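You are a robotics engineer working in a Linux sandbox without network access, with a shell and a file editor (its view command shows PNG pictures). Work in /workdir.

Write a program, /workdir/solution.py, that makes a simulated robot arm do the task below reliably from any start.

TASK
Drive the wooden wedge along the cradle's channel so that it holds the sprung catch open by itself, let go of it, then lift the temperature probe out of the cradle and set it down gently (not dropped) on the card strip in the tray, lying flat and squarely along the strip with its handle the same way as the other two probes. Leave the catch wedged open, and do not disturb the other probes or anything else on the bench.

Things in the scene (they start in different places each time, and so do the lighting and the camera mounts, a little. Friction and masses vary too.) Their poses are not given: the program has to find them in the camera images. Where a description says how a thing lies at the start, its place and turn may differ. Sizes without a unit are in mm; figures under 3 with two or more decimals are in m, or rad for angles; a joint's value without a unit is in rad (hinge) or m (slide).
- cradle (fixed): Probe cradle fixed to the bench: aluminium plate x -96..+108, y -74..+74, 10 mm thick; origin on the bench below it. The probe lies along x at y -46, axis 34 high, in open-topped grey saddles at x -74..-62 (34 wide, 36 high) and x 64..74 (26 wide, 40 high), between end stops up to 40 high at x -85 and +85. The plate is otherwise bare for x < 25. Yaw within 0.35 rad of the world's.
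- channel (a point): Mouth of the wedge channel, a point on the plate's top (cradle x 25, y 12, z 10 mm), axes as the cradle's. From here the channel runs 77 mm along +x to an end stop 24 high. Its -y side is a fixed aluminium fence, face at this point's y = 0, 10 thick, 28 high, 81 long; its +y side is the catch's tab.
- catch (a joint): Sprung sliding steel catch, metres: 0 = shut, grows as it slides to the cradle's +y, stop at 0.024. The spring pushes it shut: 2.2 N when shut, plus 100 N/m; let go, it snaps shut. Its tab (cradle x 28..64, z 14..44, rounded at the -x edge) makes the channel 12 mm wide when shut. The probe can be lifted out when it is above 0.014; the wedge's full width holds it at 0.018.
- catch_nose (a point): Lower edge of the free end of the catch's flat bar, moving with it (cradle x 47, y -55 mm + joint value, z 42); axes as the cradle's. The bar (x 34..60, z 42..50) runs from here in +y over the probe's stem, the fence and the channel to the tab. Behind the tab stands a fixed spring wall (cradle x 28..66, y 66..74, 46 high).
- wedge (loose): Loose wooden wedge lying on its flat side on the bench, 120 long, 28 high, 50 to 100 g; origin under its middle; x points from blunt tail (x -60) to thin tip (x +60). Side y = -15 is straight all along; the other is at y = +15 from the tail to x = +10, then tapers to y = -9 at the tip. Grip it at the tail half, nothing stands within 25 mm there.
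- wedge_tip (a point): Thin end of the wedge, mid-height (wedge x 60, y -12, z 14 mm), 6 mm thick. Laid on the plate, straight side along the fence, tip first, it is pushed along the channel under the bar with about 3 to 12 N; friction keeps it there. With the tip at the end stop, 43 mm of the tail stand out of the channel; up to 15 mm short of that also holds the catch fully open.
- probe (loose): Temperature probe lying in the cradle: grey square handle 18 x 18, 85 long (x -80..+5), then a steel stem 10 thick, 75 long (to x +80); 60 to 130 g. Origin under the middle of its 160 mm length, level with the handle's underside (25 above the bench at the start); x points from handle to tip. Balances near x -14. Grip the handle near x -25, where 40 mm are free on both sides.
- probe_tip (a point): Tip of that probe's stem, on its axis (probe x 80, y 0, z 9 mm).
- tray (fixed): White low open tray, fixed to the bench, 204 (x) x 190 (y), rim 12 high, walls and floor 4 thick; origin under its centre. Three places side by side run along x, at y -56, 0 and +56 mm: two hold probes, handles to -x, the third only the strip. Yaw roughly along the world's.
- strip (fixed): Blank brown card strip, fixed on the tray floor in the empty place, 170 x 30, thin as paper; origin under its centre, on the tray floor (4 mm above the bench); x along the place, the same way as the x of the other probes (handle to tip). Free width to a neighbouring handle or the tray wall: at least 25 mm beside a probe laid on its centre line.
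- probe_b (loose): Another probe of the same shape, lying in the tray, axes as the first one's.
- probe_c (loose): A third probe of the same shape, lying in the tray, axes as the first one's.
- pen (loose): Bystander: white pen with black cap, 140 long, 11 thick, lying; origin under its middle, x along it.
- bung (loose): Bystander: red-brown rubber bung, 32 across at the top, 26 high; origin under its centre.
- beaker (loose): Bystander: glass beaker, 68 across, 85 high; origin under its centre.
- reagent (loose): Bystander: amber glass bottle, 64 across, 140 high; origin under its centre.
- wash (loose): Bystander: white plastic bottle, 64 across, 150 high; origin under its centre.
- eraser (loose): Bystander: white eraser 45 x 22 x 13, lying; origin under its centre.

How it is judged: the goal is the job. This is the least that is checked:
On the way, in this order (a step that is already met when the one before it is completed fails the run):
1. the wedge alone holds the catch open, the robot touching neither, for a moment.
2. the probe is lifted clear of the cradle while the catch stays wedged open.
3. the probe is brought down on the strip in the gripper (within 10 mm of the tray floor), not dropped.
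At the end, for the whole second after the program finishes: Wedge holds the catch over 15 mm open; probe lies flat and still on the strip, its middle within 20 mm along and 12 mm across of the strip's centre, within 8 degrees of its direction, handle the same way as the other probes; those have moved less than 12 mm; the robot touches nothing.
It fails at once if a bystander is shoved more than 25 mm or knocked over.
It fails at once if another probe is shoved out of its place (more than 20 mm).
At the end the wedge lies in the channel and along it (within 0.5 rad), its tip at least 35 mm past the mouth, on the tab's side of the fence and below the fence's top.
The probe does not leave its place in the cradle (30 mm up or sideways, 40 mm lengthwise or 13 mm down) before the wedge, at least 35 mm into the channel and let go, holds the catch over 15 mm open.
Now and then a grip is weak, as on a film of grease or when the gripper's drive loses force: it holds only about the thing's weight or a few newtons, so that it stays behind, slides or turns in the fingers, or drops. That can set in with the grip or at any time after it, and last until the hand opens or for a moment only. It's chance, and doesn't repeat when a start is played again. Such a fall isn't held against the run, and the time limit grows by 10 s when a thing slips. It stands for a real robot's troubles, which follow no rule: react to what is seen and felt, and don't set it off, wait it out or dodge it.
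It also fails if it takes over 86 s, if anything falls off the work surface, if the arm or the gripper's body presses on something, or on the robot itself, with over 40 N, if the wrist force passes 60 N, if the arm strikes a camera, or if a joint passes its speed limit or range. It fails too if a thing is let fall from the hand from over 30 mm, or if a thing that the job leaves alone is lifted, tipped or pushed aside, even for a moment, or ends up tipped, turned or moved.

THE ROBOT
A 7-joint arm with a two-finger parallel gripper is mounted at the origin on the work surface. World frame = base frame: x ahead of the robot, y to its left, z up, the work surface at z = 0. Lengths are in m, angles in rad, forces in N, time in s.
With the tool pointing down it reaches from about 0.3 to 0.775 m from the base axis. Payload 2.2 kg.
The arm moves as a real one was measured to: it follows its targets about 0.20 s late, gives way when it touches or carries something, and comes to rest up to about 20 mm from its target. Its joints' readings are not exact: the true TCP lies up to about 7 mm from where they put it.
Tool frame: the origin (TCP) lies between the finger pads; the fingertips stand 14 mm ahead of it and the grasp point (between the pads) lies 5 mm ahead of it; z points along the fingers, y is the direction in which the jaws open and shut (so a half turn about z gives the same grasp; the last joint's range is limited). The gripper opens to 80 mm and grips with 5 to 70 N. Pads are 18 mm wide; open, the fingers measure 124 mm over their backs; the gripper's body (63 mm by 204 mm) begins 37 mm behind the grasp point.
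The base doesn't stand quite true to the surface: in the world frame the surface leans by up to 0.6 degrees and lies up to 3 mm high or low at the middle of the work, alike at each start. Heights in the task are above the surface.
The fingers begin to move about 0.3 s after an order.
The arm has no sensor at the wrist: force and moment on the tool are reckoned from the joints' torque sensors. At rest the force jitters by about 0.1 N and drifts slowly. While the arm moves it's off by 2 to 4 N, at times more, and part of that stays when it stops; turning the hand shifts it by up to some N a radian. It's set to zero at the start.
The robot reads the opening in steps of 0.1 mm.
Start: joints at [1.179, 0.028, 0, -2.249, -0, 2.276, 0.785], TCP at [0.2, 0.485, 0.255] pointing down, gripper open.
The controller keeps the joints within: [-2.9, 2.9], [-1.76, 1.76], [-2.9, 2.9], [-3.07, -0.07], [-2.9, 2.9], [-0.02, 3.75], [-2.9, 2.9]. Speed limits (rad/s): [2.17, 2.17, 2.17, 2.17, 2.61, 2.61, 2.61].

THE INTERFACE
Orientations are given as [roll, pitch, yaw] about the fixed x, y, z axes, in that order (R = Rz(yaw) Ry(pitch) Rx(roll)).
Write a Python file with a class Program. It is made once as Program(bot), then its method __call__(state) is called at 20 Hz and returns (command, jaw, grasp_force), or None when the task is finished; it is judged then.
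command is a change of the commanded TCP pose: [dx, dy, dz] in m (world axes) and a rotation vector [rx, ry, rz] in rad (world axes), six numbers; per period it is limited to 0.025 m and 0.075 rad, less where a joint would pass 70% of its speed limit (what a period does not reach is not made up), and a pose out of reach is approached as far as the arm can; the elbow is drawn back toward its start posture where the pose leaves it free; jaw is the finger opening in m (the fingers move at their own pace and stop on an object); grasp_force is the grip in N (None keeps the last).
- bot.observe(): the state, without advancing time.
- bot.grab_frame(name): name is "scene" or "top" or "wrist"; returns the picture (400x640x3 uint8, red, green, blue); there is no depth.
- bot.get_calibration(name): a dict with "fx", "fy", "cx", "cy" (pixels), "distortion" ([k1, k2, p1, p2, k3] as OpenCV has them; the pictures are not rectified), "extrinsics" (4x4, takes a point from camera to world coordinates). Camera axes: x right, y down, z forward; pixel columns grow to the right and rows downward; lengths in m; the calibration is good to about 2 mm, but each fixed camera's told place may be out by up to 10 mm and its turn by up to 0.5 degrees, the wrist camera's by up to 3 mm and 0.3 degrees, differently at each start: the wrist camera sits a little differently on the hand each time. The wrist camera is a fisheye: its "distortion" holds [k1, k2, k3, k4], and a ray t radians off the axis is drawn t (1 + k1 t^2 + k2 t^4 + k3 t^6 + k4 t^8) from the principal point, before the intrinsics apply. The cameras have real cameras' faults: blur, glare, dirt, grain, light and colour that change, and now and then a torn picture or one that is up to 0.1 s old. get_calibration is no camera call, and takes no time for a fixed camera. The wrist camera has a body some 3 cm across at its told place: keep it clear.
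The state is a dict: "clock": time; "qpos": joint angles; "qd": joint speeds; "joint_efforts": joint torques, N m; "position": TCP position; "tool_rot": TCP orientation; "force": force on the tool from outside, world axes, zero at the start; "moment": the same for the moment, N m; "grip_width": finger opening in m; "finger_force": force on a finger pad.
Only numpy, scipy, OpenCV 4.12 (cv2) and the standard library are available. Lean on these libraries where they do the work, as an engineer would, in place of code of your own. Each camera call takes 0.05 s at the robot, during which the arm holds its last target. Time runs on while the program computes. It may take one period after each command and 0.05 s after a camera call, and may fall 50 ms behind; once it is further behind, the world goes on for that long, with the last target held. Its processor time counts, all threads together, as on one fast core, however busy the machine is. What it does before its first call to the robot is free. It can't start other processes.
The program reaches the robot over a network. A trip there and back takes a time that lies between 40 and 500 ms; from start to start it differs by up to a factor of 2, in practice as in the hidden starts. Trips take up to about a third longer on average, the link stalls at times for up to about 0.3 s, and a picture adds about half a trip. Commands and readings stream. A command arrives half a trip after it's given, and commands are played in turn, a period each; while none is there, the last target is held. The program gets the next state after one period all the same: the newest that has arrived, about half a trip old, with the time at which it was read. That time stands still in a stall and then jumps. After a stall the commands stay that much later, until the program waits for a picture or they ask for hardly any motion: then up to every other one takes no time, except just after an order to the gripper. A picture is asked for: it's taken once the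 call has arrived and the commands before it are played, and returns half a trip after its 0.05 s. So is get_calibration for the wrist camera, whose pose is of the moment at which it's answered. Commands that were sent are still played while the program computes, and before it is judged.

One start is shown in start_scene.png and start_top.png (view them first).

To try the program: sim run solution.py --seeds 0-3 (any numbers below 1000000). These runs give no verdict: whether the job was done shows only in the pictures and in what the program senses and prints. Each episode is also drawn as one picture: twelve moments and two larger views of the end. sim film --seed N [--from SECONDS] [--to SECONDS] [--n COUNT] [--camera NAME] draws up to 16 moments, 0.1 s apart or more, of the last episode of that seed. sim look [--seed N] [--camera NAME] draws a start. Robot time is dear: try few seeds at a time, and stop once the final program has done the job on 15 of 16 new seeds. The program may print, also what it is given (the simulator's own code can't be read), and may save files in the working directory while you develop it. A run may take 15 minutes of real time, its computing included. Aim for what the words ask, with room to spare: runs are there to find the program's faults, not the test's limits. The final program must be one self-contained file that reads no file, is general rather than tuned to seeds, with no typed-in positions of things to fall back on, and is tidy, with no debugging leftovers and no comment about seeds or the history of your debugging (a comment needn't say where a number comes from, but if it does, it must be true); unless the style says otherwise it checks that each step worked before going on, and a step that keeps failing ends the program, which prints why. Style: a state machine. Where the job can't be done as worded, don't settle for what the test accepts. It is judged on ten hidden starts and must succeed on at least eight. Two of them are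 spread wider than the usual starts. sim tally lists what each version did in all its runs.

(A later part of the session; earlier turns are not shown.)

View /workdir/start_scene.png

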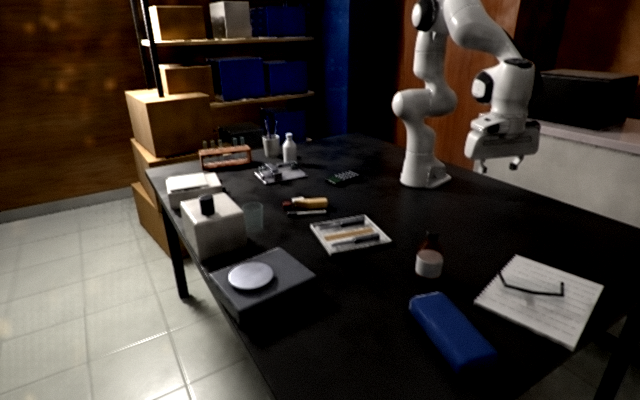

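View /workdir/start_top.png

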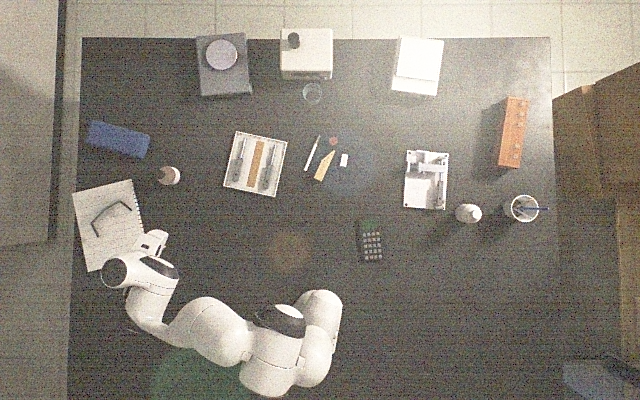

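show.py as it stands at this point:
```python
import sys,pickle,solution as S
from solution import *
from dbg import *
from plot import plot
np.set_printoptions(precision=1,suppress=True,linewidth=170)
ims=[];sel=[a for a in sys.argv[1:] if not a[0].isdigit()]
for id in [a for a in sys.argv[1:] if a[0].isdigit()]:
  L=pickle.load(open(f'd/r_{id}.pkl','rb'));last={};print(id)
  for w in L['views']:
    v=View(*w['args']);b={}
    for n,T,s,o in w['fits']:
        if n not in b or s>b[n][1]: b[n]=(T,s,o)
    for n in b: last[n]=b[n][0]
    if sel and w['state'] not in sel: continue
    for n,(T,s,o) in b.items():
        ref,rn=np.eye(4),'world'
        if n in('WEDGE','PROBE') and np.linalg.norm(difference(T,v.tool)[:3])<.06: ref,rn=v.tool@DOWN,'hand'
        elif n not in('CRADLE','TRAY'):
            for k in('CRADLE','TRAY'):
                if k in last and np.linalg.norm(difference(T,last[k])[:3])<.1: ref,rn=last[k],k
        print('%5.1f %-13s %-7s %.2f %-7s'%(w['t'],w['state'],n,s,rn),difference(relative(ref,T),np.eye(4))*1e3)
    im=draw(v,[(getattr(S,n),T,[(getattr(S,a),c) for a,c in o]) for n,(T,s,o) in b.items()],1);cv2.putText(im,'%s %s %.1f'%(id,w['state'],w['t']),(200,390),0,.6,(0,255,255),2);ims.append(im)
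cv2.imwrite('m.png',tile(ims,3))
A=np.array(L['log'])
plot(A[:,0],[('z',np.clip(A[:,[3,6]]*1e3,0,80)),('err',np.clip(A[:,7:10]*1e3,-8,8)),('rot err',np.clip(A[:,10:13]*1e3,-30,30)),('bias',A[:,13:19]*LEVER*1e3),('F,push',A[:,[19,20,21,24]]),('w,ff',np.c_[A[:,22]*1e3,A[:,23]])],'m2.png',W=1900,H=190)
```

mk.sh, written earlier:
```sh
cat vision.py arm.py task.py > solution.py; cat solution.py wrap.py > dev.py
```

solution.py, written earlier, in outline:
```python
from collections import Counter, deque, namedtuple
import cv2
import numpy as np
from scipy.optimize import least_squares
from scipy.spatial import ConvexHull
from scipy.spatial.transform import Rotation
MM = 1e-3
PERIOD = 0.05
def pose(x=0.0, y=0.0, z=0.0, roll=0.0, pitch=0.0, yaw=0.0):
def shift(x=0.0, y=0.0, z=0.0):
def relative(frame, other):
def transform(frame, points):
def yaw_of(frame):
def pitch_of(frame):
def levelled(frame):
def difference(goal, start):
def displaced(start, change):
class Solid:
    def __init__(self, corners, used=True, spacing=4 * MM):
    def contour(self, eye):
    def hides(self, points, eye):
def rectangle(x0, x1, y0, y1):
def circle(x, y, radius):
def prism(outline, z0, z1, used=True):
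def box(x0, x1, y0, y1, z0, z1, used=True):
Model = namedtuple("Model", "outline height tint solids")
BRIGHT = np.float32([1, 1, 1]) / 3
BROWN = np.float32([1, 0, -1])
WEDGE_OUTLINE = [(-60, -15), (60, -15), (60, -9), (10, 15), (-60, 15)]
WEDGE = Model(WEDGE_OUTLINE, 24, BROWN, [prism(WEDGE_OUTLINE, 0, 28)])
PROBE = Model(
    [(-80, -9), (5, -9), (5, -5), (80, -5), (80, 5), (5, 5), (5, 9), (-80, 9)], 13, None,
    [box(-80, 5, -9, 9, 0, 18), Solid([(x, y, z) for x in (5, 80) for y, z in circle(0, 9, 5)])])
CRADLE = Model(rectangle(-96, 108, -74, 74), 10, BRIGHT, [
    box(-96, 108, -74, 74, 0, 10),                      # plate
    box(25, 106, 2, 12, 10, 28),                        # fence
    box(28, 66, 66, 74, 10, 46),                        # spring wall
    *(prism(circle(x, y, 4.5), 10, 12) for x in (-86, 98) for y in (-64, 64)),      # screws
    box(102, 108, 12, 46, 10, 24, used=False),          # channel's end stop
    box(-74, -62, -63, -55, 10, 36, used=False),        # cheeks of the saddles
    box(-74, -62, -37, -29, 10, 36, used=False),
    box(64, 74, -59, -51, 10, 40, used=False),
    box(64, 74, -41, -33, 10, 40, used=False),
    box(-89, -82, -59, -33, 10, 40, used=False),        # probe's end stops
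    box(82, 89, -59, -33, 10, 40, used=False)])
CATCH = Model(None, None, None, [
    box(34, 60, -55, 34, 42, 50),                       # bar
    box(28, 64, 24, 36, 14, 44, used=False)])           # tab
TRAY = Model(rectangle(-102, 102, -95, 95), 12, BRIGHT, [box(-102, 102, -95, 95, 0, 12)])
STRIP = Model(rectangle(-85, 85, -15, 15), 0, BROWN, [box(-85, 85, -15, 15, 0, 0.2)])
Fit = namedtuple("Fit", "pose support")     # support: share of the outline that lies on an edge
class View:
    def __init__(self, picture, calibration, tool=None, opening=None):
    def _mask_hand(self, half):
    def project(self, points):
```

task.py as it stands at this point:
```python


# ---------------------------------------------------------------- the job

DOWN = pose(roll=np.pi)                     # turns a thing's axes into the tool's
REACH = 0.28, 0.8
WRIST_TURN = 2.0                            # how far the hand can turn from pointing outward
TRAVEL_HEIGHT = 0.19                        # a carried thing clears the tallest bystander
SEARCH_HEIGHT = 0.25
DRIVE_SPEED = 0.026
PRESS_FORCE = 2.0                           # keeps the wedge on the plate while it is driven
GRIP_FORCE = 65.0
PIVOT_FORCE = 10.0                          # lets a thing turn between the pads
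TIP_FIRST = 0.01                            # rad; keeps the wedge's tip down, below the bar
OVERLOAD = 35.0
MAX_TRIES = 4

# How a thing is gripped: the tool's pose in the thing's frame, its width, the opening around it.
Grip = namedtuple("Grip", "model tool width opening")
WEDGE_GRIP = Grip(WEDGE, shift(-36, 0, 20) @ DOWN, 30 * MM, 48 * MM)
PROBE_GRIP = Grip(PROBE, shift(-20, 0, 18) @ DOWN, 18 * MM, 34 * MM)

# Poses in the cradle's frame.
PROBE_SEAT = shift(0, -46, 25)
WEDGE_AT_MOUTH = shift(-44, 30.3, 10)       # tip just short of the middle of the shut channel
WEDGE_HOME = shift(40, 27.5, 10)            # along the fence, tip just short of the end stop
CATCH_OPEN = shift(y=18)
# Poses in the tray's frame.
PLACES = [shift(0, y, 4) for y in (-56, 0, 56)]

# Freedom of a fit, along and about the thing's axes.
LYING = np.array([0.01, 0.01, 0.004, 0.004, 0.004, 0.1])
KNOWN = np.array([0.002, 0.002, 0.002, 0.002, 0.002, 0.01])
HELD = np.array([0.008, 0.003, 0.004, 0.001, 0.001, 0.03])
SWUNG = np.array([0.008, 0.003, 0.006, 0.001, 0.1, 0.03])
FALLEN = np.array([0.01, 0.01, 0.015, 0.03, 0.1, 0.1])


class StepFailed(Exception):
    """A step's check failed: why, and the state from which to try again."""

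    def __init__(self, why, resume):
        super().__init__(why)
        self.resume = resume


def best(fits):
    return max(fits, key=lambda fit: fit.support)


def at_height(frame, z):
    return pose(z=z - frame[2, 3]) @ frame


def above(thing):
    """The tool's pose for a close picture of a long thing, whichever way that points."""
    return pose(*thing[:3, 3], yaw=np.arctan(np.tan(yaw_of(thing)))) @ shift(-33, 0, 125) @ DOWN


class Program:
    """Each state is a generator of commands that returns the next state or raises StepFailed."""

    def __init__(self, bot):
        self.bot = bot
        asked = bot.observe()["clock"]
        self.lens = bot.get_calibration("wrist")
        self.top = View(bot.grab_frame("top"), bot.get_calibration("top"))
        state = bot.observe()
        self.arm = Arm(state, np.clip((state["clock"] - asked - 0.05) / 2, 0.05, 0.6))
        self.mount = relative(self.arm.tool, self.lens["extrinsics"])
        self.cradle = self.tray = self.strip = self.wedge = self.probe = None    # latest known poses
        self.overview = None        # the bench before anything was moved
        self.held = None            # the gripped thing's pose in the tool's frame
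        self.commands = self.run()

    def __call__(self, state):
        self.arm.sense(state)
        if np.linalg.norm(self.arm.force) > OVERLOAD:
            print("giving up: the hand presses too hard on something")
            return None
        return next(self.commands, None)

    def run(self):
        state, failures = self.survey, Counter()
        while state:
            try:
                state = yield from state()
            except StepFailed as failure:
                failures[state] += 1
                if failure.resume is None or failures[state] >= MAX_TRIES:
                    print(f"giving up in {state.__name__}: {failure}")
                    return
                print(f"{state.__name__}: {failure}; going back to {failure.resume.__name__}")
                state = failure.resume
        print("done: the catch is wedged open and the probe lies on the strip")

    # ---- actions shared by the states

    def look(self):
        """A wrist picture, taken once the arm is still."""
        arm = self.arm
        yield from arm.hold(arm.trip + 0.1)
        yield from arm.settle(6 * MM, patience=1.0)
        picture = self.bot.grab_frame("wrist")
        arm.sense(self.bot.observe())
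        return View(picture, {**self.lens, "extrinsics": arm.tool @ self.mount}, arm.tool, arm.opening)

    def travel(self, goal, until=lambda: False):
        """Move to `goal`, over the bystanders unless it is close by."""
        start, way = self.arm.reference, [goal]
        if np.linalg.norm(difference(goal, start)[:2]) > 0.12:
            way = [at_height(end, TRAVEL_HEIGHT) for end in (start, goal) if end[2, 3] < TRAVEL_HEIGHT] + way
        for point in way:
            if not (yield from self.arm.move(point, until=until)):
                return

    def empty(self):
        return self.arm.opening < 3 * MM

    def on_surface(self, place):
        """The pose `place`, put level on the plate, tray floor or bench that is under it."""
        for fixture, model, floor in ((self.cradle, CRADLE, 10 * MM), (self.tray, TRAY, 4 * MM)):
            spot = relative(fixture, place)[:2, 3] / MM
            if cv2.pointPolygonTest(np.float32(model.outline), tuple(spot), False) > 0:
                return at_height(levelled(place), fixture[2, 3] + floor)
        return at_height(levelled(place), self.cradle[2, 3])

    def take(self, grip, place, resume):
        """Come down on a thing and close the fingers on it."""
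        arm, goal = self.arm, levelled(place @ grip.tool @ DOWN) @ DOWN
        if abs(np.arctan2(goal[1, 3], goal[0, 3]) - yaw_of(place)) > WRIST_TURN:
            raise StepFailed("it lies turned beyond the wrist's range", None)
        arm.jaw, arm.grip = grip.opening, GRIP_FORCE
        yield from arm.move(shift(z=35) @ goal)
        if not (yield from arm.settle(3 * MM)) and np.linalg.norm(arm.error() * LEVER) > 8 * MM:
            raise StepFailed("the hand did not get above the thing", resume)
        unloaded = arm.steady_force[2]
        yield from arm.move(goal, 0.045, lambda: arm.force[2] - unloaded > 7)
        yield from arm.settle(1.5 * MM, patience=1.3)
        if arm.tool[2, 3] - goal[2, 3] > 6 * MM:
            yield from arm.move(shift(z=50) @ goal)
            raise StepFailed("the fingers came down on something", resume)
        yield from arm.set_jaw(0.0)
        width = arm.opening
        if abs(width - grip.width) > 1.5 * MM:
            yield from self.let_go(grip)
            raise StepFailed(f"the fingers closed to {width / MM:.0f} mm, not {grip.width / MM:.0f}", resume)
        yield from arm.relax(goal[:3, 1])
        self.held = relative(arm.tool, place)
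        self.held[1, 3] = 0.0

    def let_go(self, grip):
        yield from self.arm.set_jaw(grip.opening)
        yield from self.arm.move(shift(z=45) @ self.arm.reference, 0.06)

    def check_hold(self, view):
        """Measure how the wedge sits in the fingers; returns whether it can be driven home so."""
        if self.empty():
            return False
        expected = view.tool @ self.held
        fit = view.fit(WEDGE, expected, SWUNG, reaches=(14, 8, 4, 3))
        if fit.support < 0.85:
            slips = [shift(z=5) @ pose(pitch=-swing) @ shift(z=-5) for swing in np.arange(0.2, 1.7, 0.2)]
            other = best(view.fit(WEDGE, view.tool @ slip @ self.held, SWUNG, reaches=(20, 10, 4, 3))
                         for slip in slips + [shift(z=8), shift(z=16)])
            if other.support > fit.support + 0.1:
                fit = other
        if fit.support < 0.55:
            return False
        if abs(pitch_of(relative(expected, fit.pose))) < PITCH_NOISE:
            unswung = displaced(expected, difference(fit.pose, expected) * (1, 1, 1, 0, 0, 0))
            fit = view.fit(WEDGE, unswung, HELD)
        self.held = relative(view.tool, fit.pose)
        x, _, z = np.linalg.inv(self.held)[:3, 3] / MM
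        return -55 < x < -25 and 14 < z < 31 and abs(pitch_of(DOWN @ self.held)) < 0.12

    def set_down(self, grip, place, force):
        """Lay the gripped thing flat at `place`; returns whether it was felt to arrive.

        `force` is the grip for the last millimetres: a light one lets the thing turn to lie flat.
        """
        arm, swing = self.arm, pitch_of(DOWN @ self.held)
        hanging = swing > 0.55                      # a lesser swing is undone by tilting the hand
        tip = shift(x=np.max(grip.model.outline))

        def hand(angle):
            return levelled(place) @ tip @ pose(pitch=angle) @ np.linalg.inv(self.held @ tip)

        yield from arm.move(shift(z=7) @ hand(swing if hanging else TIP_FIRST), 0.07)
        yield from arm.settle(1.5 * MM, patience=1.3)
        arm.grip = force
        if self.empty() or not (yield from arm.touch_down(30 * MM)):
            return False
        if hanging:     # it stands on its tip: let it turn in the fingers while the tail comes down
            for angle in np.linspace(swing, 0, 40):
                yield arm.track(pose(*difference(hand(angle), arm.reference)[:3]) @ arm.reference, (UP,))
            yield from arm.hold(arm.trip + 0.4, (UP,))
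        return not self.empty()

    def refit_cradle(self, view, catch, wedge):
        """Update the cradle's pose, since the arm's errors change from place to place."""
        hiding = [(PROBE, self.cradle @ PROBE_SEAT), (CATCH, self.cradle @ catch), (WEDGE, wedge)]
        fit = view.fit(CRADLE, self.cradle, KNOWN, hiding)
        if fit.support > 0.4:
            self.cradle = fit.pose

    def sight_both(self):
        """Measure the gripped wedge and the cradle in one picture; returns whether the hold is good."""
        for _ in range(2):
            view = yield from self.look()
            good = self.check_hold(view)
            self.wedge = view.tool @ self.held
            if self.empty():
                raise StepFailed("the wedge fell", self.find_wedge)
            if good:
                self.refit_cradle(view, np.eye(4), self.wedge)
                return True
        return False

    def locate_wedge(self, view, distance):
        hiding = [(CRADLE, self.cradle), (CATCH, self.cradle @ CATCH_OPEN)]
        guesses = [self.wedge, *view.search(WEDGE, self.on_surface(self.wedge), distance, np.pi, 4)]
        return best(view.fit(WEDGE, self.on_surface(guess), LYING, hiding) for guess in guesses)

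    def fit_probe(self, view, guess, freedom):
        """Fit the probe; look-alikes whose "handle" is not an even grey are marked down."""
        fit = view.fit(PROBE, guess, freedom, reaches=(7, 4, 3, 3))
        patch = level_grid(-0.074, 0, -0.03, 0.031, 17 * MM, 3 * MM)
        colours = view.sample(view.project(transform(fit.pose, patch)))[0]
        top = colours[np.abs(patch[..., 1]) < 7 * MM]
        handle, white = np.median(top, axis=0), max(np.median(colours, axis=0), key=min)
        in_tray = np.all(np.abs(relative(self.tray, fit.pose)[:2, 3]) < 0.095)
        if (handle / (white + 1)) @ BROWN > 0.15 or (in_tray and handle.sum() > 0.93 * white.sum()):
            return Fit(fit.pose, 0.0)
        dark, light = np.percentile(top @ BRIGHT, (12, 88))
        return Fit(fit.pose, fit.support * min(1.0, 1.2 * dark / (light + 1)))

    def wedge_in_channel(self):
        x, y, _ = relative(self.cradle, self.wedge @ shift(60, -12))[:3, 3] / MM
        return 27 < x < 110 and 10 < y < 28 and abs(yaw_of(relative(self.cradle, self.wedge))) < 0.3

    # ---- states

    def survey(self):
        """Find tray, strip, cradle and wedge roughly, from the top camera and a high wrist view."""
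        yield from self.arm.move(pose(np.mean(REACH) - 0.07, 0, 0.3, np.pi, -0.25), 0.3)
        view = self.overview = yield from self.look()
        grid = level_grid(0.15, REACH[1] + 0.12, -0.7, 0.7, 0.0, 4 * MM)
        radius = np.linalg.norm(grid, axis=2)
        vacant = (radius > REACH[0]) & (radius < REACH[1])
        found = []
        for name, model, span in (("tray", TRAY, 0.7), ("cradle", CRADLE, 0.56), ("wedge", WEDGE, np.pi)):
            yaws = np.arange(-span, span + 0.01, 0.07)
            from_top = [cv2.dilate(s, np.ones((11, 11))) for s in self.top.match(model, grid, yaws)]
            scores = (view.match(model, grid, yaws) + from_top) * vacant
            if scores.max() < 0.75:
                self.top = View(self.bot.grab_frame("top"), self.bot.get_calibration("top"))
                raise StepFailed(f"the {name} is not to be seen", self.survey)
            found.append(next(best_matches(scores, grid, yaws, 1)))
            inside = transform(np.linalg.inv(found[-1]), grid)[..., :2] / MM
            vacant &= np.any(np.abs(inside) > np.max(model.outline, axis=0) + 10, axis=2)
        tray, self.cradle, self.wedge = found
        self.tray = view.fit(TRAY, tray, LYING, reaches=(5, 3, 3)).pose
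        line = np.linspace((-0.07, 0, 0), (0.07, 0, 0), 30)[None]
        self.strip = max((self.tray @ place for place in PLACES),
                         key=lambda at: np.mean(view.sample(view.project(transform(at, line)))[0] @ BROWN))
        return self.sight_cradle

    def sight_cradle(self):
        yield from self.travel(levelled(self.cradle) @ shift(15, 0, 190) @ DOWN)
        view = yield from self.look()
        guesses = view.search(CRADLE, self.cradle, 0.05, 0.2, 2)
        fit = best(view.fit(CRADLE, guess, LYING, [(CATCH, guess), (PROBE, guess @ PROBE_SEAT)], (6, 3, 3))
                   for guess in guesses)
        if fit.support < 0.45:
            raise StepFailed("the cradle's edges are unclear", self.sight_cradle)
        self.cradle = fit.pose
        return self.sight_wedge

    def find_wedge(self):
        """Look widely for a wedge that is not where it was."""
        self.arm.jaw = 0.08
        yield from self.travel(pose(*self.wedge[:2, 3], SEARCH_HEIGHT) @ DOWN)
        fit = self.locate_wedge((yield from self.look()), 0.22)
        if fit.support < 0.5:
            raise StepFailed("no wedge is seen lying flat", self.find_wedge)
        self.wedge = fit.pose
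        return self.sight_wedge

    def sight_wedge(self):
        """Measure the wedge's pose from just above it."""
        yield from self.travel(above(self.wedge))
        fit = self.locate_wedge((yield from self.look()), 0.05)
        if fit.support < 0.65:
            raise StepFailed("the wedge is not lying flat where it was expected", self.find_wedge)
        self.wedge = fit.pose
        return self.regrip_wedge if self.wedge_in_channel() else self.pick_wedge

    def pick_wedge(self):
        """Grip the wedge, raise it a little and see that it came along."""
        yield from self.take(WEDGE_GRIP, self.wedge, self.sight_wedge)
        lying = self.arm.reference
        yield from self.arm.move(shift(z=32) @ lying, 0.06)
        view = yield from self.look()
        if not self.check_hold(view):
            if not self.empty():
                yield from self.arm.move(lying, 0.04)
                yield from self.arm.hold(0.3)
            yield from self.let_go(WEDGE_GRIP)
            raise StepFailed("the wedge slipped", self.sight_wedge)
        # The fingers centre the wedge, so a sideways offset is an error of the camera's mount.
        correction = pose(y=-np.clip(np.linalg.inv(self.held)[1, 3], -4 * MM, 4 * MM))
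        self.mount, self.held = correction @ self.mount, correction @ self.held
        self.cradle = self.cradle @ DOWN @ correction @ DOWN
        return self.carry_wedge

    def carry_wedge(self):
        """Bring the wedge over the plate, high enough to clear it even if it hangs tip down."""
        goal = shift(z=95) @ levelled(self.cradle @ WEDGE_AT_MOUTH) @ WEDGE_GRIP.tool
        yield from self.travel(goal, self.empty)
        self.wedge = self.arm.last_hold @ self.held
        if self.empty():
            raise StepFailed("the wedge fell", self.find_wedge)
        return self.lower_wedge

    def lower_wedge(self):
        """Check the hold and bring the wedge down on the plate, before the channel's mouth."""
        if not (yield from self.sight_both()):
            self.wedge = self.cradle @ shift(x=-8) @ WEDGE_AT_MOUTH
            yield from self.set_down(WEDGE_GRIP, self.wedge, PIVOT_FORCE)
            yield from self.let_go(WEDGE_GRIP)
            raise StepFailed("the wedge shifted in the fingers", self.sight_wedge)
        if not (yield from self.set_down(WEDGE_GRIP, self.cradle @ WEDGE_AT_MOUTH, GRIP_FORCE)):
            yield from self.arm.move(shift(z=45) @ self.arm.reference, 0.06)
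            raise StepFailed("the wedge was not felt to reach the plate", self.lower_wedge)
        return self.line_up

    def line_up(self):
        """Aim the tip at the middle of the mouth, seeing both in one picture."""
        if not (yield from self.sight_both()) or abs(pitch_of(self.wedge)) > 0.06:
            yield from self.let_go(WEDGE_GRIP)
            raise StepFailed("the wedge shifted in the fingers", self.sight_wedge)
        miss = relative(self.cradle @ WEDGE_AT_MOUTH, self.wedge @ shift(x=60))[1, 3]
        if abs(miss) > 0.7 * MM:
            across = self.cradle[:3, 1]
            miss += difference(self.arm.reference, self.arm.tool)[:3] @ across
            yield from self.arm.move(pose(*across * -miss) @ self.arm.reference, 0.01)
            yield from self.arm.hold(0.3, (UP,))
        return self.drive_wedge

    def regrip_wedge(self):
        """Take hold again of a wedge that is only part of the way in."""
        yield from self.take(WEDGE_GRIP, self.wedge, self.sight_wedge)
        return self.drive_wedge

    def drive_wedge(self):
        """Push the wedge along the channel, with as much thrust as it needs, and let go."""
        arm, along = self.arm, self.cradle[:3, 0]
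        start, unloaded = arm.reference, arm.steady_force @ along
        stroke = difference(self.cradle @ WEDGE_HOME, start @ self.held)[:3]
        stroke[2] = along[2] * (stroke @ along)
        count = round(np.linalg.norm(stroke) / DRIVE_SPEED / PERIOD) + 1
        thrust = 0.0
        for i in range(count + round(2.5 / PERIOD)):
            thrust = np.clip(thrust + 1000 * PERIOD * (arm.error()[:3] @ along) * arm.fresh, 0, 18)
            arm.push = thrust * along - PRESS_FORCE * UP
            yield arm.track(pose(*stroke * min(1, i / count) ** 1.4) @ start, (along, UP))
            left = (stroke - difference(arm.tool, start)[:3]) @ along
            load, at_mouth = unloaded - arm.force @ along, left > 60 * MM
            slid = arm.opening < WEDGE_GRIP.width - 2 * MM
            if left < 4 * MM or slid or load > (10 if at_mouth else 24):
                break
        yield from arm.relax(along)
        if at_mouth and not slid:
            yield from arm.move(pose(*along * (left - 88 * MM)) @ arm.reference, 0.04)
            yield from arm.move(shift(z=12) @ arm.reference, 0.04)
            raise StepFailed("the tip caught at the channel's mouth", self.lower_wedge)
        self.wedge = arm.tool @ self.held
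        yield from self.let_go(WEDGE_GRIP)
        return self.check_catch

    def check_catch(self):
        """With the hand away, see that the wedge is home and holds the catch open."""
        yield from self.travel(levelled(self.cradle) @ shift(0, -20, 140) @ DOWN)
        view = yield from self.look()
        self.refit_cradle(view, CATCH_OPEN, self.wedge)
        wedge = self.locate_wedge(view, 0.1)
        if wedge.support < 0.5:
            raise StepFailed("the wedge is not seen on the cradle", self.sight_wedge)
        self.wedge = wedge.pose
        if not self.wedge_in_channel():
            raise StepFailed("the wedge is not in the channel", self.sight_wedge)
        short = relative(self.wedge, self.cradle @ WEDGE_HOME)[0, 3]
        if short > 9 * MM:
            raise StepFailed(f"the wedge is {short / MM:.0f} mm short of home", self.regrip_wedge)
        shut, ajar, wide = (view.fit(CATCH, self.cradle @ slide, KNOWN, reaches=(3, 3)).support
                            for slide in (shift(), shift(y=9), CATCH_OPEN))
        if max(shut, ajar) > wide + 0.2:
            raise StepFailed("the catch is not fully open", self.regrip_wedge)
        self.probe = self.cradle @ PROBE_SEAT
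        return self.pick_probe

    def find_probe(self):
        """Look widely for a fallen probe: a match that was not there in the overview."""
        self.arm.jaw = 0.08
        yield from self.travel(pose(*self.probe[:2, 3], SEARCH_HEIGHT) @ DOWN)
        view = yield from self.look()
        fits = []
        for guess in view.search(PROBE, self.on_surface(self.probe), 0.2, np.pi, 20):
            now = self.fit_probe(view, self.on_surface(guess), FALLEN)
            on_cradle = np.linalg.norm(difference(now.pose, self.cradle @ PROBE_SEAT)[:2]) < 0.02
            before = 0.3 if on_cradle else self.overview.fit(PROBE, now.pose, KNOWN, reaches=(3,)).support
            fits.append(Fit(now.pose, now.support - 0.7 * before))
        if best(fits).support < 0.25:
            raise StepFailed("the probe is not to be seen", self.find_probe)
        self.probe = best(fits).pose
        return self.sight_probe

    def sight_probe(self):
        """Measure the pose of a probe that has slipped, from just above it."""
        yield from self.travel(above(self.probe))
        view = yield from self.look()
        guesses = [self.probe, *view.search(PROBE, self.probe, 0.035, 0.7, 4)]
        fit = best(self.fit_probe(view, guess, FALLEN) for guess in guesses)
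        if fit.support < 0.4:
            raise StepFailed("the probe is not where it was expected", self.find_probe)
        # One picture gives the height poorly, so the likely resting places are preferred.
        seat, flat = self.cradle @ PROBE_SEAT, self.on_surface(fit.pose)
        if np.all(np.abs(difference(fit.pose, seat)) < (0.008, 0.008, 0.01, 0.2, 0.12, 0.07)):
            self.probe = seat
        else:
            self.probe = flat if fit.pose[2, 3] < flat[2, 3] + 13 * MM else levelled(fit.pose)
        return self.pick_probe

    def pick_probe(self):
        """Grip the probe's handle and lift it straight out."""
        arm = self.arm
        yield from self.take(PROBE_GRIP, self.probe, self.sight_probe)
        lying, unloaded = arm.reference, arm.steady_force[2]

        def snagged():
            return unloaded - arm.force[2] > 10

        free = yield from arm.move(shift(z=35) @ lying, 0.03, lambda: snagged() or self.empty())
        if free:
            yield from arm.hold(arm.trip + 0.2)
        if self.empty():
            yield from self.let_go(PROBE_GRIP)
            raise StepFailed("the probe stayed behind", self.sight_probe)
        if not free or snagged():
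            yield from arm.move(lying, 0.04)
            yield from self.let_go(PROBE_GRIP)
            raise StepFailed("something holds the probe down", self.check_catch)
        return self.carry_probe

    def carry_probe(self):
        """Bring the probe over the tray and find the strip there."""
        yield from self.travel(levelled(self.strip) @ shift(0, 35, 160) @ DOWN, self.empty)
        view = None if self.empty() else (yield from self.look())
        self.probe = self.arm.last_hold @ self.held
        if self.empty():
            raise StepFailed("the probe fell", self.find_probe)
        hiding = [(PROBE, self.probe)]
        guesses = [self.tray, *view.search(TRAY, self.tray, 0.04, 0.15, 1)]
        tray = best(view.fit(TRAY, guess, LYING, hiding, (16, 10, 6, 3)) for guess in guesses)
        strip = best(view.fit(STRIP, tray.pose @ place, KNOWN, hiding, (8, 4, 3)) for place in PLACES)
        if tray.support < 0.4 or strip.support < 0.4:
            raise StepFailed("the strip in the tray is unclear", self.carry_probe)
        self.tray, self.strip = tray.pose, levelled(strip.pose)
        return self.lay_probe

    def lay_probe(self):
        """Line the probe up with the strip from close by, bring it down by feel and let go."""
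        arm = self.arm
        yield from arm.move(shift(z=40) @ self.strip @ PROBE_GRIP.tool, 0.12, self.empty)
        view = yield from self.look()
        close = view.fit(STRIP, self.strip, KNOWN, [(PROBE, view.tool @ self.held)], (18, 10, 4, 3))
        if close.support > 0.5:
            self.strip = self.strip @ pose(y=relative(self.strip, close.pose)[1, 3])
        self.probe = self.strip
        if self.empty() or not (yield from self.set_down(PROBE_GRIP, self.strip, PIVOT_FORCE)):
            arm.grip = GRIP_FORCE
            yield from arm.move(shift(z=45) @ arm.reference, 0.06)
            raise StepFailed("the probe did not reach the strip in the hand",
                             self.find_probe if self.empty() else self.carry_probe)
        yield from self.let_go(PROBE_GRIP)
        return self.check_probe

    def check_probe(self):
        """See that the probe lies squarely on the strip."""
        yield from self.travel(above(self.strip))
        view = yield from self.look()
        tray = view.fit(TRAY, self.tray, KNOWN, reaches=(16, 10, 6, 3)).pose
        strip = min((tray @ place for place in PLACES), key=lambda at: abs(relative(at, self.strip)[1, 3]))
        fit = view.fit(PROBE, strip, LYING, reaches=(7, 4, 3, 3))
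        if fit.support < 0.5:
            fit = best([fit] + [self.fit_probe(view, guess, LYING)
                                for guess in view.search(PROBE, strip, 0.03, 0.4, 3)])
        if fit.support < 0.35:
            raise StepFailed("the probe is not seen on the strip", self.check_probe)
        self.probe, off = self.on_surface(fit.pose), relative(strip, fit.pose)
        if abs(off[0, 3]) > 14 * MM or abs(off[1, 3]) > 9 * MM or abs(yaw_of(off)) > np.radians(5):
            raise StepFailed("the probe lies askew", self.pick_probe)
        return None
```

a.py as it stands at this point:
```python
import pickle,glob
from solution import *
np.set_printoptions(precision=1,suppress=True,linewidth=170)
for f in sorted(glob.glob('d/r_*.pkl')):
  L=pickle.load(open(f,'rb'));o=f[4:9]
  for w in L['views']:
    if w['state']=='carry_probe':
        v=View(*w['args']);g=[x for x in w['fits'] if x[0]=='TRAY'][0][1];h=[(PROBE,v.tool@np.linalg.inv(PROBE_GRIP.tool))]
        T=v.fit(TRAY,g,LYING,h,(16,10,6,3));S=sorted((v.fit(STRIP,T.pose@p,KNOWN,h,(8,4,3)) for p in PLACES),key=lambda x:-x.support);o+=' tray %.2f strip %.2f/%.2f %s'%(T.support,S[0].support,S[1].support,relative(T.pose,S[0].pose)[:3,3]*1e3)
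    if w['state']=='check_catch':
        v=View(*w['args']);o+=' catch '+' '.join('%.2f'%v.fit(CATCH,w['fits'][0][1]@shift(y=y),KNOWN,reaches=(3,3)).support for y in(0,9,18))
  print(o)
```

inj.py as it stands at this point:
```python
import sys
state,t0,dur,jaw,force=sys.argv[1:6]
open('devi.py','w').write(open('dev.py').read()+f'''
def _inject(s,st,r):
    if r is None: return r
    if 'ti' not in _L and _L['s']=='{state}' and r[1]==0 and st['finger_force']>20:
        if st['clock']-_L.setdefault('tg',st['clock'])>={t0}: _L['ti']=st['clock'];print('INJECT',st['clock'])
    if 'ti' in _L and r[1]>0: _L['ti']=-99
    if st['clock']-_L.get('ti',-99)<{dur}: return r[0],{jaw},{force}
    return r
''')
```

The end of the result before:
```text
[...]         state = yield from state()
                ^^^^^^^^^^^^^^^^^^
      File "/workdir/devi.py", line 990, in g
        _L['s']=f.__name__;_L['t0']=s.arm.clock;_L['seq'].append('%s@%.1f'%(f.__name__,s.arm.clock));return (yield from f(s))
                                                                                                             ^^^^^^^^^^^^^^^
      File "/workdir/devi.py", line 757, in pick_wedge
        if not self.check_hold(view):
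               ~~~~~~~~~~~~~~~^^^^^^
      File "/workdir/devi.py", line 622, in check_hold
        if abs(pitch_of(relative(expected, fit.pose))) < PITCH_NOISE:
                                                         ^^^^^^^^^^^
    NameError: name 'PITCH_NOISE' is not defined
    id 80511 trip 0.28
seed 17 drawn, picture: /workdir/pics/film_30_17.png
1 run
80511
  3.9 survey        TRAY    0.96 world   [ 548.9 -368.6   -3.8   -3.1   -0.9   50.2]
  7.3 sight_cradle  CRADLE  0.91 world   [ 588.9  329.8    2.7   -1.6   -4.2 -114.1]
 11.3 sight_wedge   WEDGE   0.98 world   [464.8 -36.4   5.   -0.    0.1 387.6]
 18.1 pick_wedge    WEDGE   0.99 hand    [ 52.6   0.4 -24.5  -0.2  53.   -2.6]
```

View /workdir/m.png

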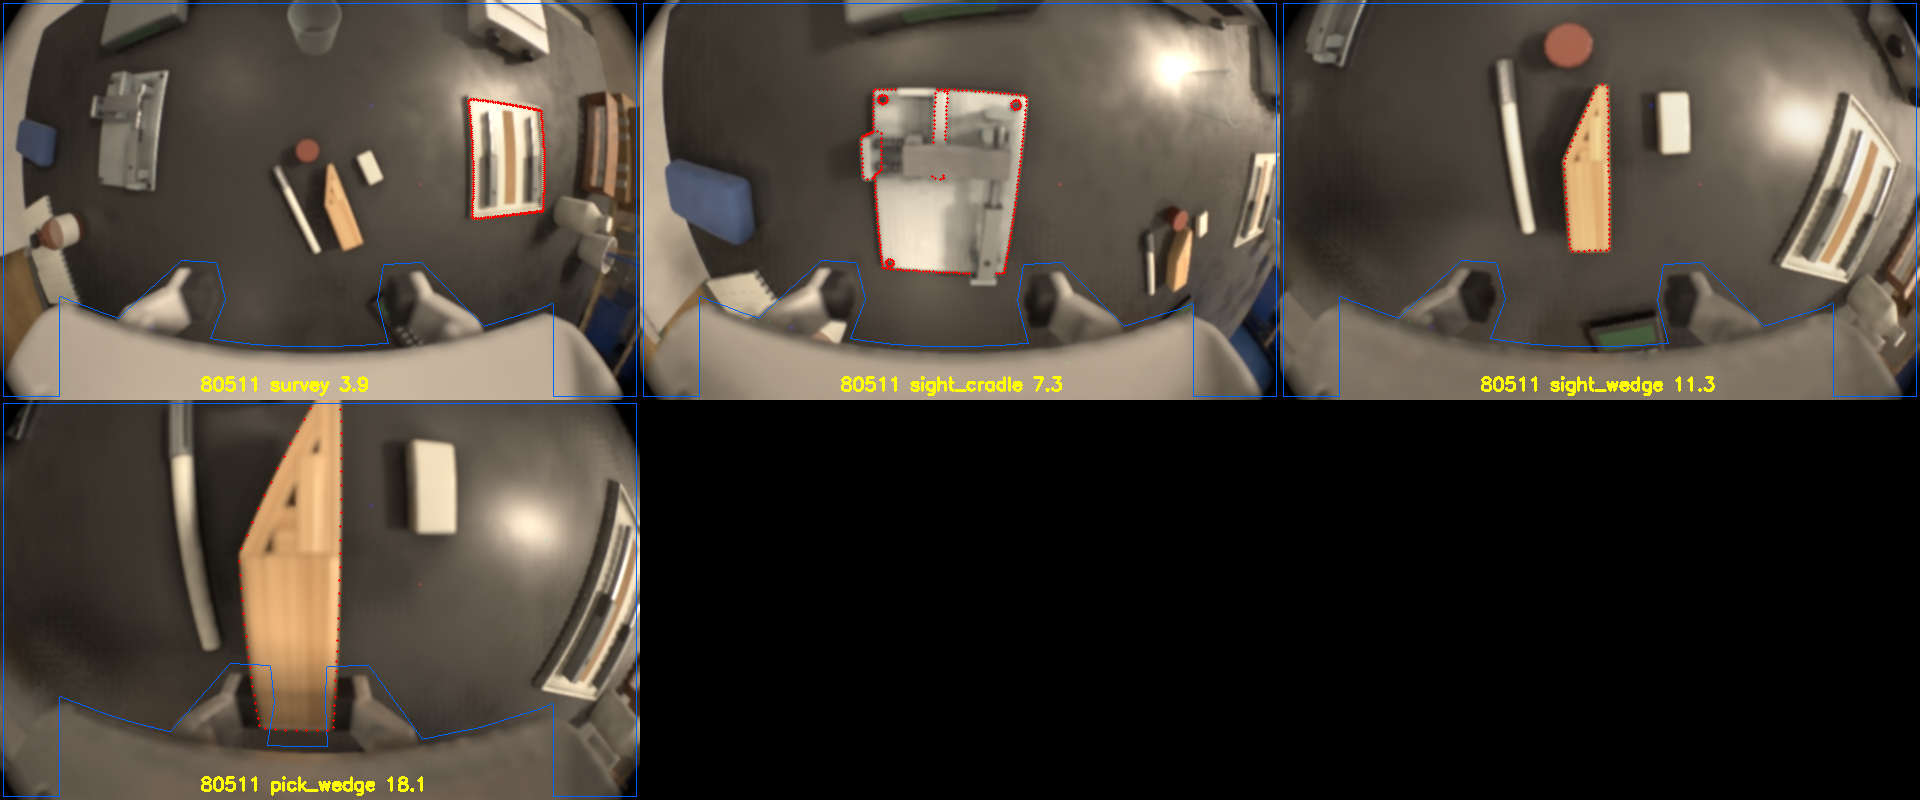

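```bash
cd /workdir; python3 - <<'E'
def rep(a,b):
    global s
    assert a in s,a
    s=s.replace(a,b)
def cut(a,b,new):
    global s
    i=s.index(a);j=s.index(b,i) if b else len(s);s=s[:i]+new+s[j:]
s=open('task.py').read()
rep("OVERLOAD =","PITCH_NOISE = 0.06                          # rad; the least swing of the wedge that can be seen\nOVERLOAD =")
cut("        shut, ajar, wide","        self.probe = self.cradle @ PROBE_SEAT","")
rep("see that the wedge is home and holds the catch open.","see that the wedge is home, where its full width holds the catch.")
cut("        line = np.linspace","        return self.sight_cradle","        self.strip = strip_place(view, self.tray)\n")
rep("class Program:",'''def strip_place(view, tray):
    """The pose of the tray's brownest place."""
    line = np.linspace((-0.05, 0, 0), (0.07, 0, 0), 30)[None]
    return max((tray @ place for place in PLACES),
               key=lambda place: np.median(view.sample(view.project(transform(place, line)))[0] @ BROWN))


class Program:''')
rep("strip = best(view.fit(STRIP, tray.pose @ place, KNOWN, hiding, (8, 4, 3)) for place in PLACES)","strip = view.fit(STRIP, strip_place(view, tray.pose), KNOWN, hiding, (6, 3))")
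rep("shift(0, 35, 160)","shift(0, 22, 160)")
open('task.py','w').write(s)
E
sh mk.sh; cat > a.py <<'E'
import pickle,glob
from solution import *
line = np.linspace((-0.05, 0, 0), (0.07, 0, 0), 30)[None]
for f in sorted(glob.glob('d/r_*.pkl')):
  L=pickle.load(open(f,'rb'));o=f[4:9]
  for w in L['views']:
    if w['state'] in('survey','carry_probe'):
        v=View(*w['args']);g=[x for x in w['fits'] if x[0]=='TRAY'][0][1];o+=' '+str([int(np.median(v.sample(v.project(transform(g@p,line)))[0]@BROWN)) for p in PLACES])
  print(o)
E
python3 a.py; python3 inj.py carry_wedge .5 30 0 5; sed -i 's/^WEDGE_GRIP = .*/&\nGOOD=WEDGE_GRIP;WEDGE_GRIP=GOOD._replace(tool=shift(-56,0,20)@DOWN)/; s/return -55 < x/return -65 < x/; s/^    if r is None: return r/&\n    if _L.get("ti")==-99: globals()["WEDGE_GRIP"]=GOOD/' devi.py; sim run devi.py --seeds 17 | tee o.txt; python3 show.py 80511
```

View /workdir/m.png

```text
03835 [28, 2, 2] [68, 4, 6]
05806 [-5, 39, -4] [-4, 31, -6]
06344 [81, 2, 0] [75, 0, -1]
13090 [-10, 79, -7] [-4, 68, -4]
29505 [49, 7, 7] [77, 0, 2]
40891 [-3, 83, -2]
46647 [71, -6, -8] [77, -5, -3]
58563 [42, -2, -2] [48, -3, -8]
69328 [-1, 0, 27] [0, 0, 40]
70043 [-3, -2, 82] [3, 2, 78]
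78077 [-27, 44, -24] [-21, 31, -16]
78641 [52, -12, -14] [55, -12, -18]
80511 [18, 87, 20]
90199 [43, 3, 3] [43, 0, 1]
97063 [0, 0, 80] [1, 1, 82]
99562 [57, -2, -3] [88, -6, -1]
seed 17: ran (59.24 s, 0.84 s of it while the program computed)
  peaks (forces smoothed over 0.04 s; joint_speed as a share of its limit): {'wrist_N': 4.83, 'joint_speed': 0.42}
  printed:
    id 80511 trip 0.28
    INJECT 18.075
    done: the catch is wedged open and the probe lies on the strip
    survey@0.6 sight_cradle@3.9 sight_wedge@7.2 pick_wedge@11.2 carry_wedge@18.0 lower_wedge@21.5 line_up@27.1 drive_wedge@28.0 check_catch@34.0 pick_probe@36.5 carry_probe@43.2 lay_probe@48.8 check_probe@55.7
seed 17 drawn, picture: /workdir/pics/film_31_17.png
1 run
80511
  3.9 survey        TRAY    0.96 world   [ 548.9 -368.6   -3.8   -3.1   -0.9   50.2]
  7.2 sight_cradle  CRADLE  0.90 world   [ 589.   329.8    2.7   -1.5   -4.2 -114.2]
 11.2 sight_wedge   WEDGE   0.98 world   [464.9 -36.3   5.2  -0.    0.1 387.4]
 18.0 pick_wedge    WEDGE   0.99 hand    [ 54.1   1.5 -21.3   0.5   2.   17. ]
 23.3 lower_wedge   WEDGE   0.99 hand    [ 53.5   0.6 -22.3   0.5   3.3  16. ]
 23.3 lower_wedge   CRADLE  0.85 world   [ 586.7  330.9    5.5   -1.6   -4.4 -115. ]
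 28.0 line_up       WEDGE   0.98 hand    [ 54.3  -0.  -21.1   0.6 -10.4   1.9]
 28.0 line_up       CRADLE  0.73 world   [ 584.6  330.1    4.9   -1.6   -4.4 -109. ]
 36.5 check_catch   CRADLE  0.91 world   [ 588.1  328.6    3.4   -2.    -5.6 -111.9]
 36.5 check_catch   WEDGE   0.98 CRADLE  [40.7 28.1  9.7  1.6  5.7 18.4]
 48.8 carry_probe   TRAY    0.98 world   [ 553.3 -358.6    2.4   -4.1    0.1   56.7]
 48.8 carry_probe   STRIP   0.99 TRAY    [-0.1  0.8  4.8 -0.   0.1 -1.8]
 50.9 lay_probe     STRIP   0.98 TRAY    [-0.4  4.1  4.7  4.1 -0.2  2.4]
 57.8 check_probe   TRAY    0.96 world   [ 552.4 -357.     2.9   -4.5    0.6   57.1]
 57.8 check_probe   PROBE   0.62 TRAY    [ 1.  -1.   8.8  0.1  0.2  5.4]
```

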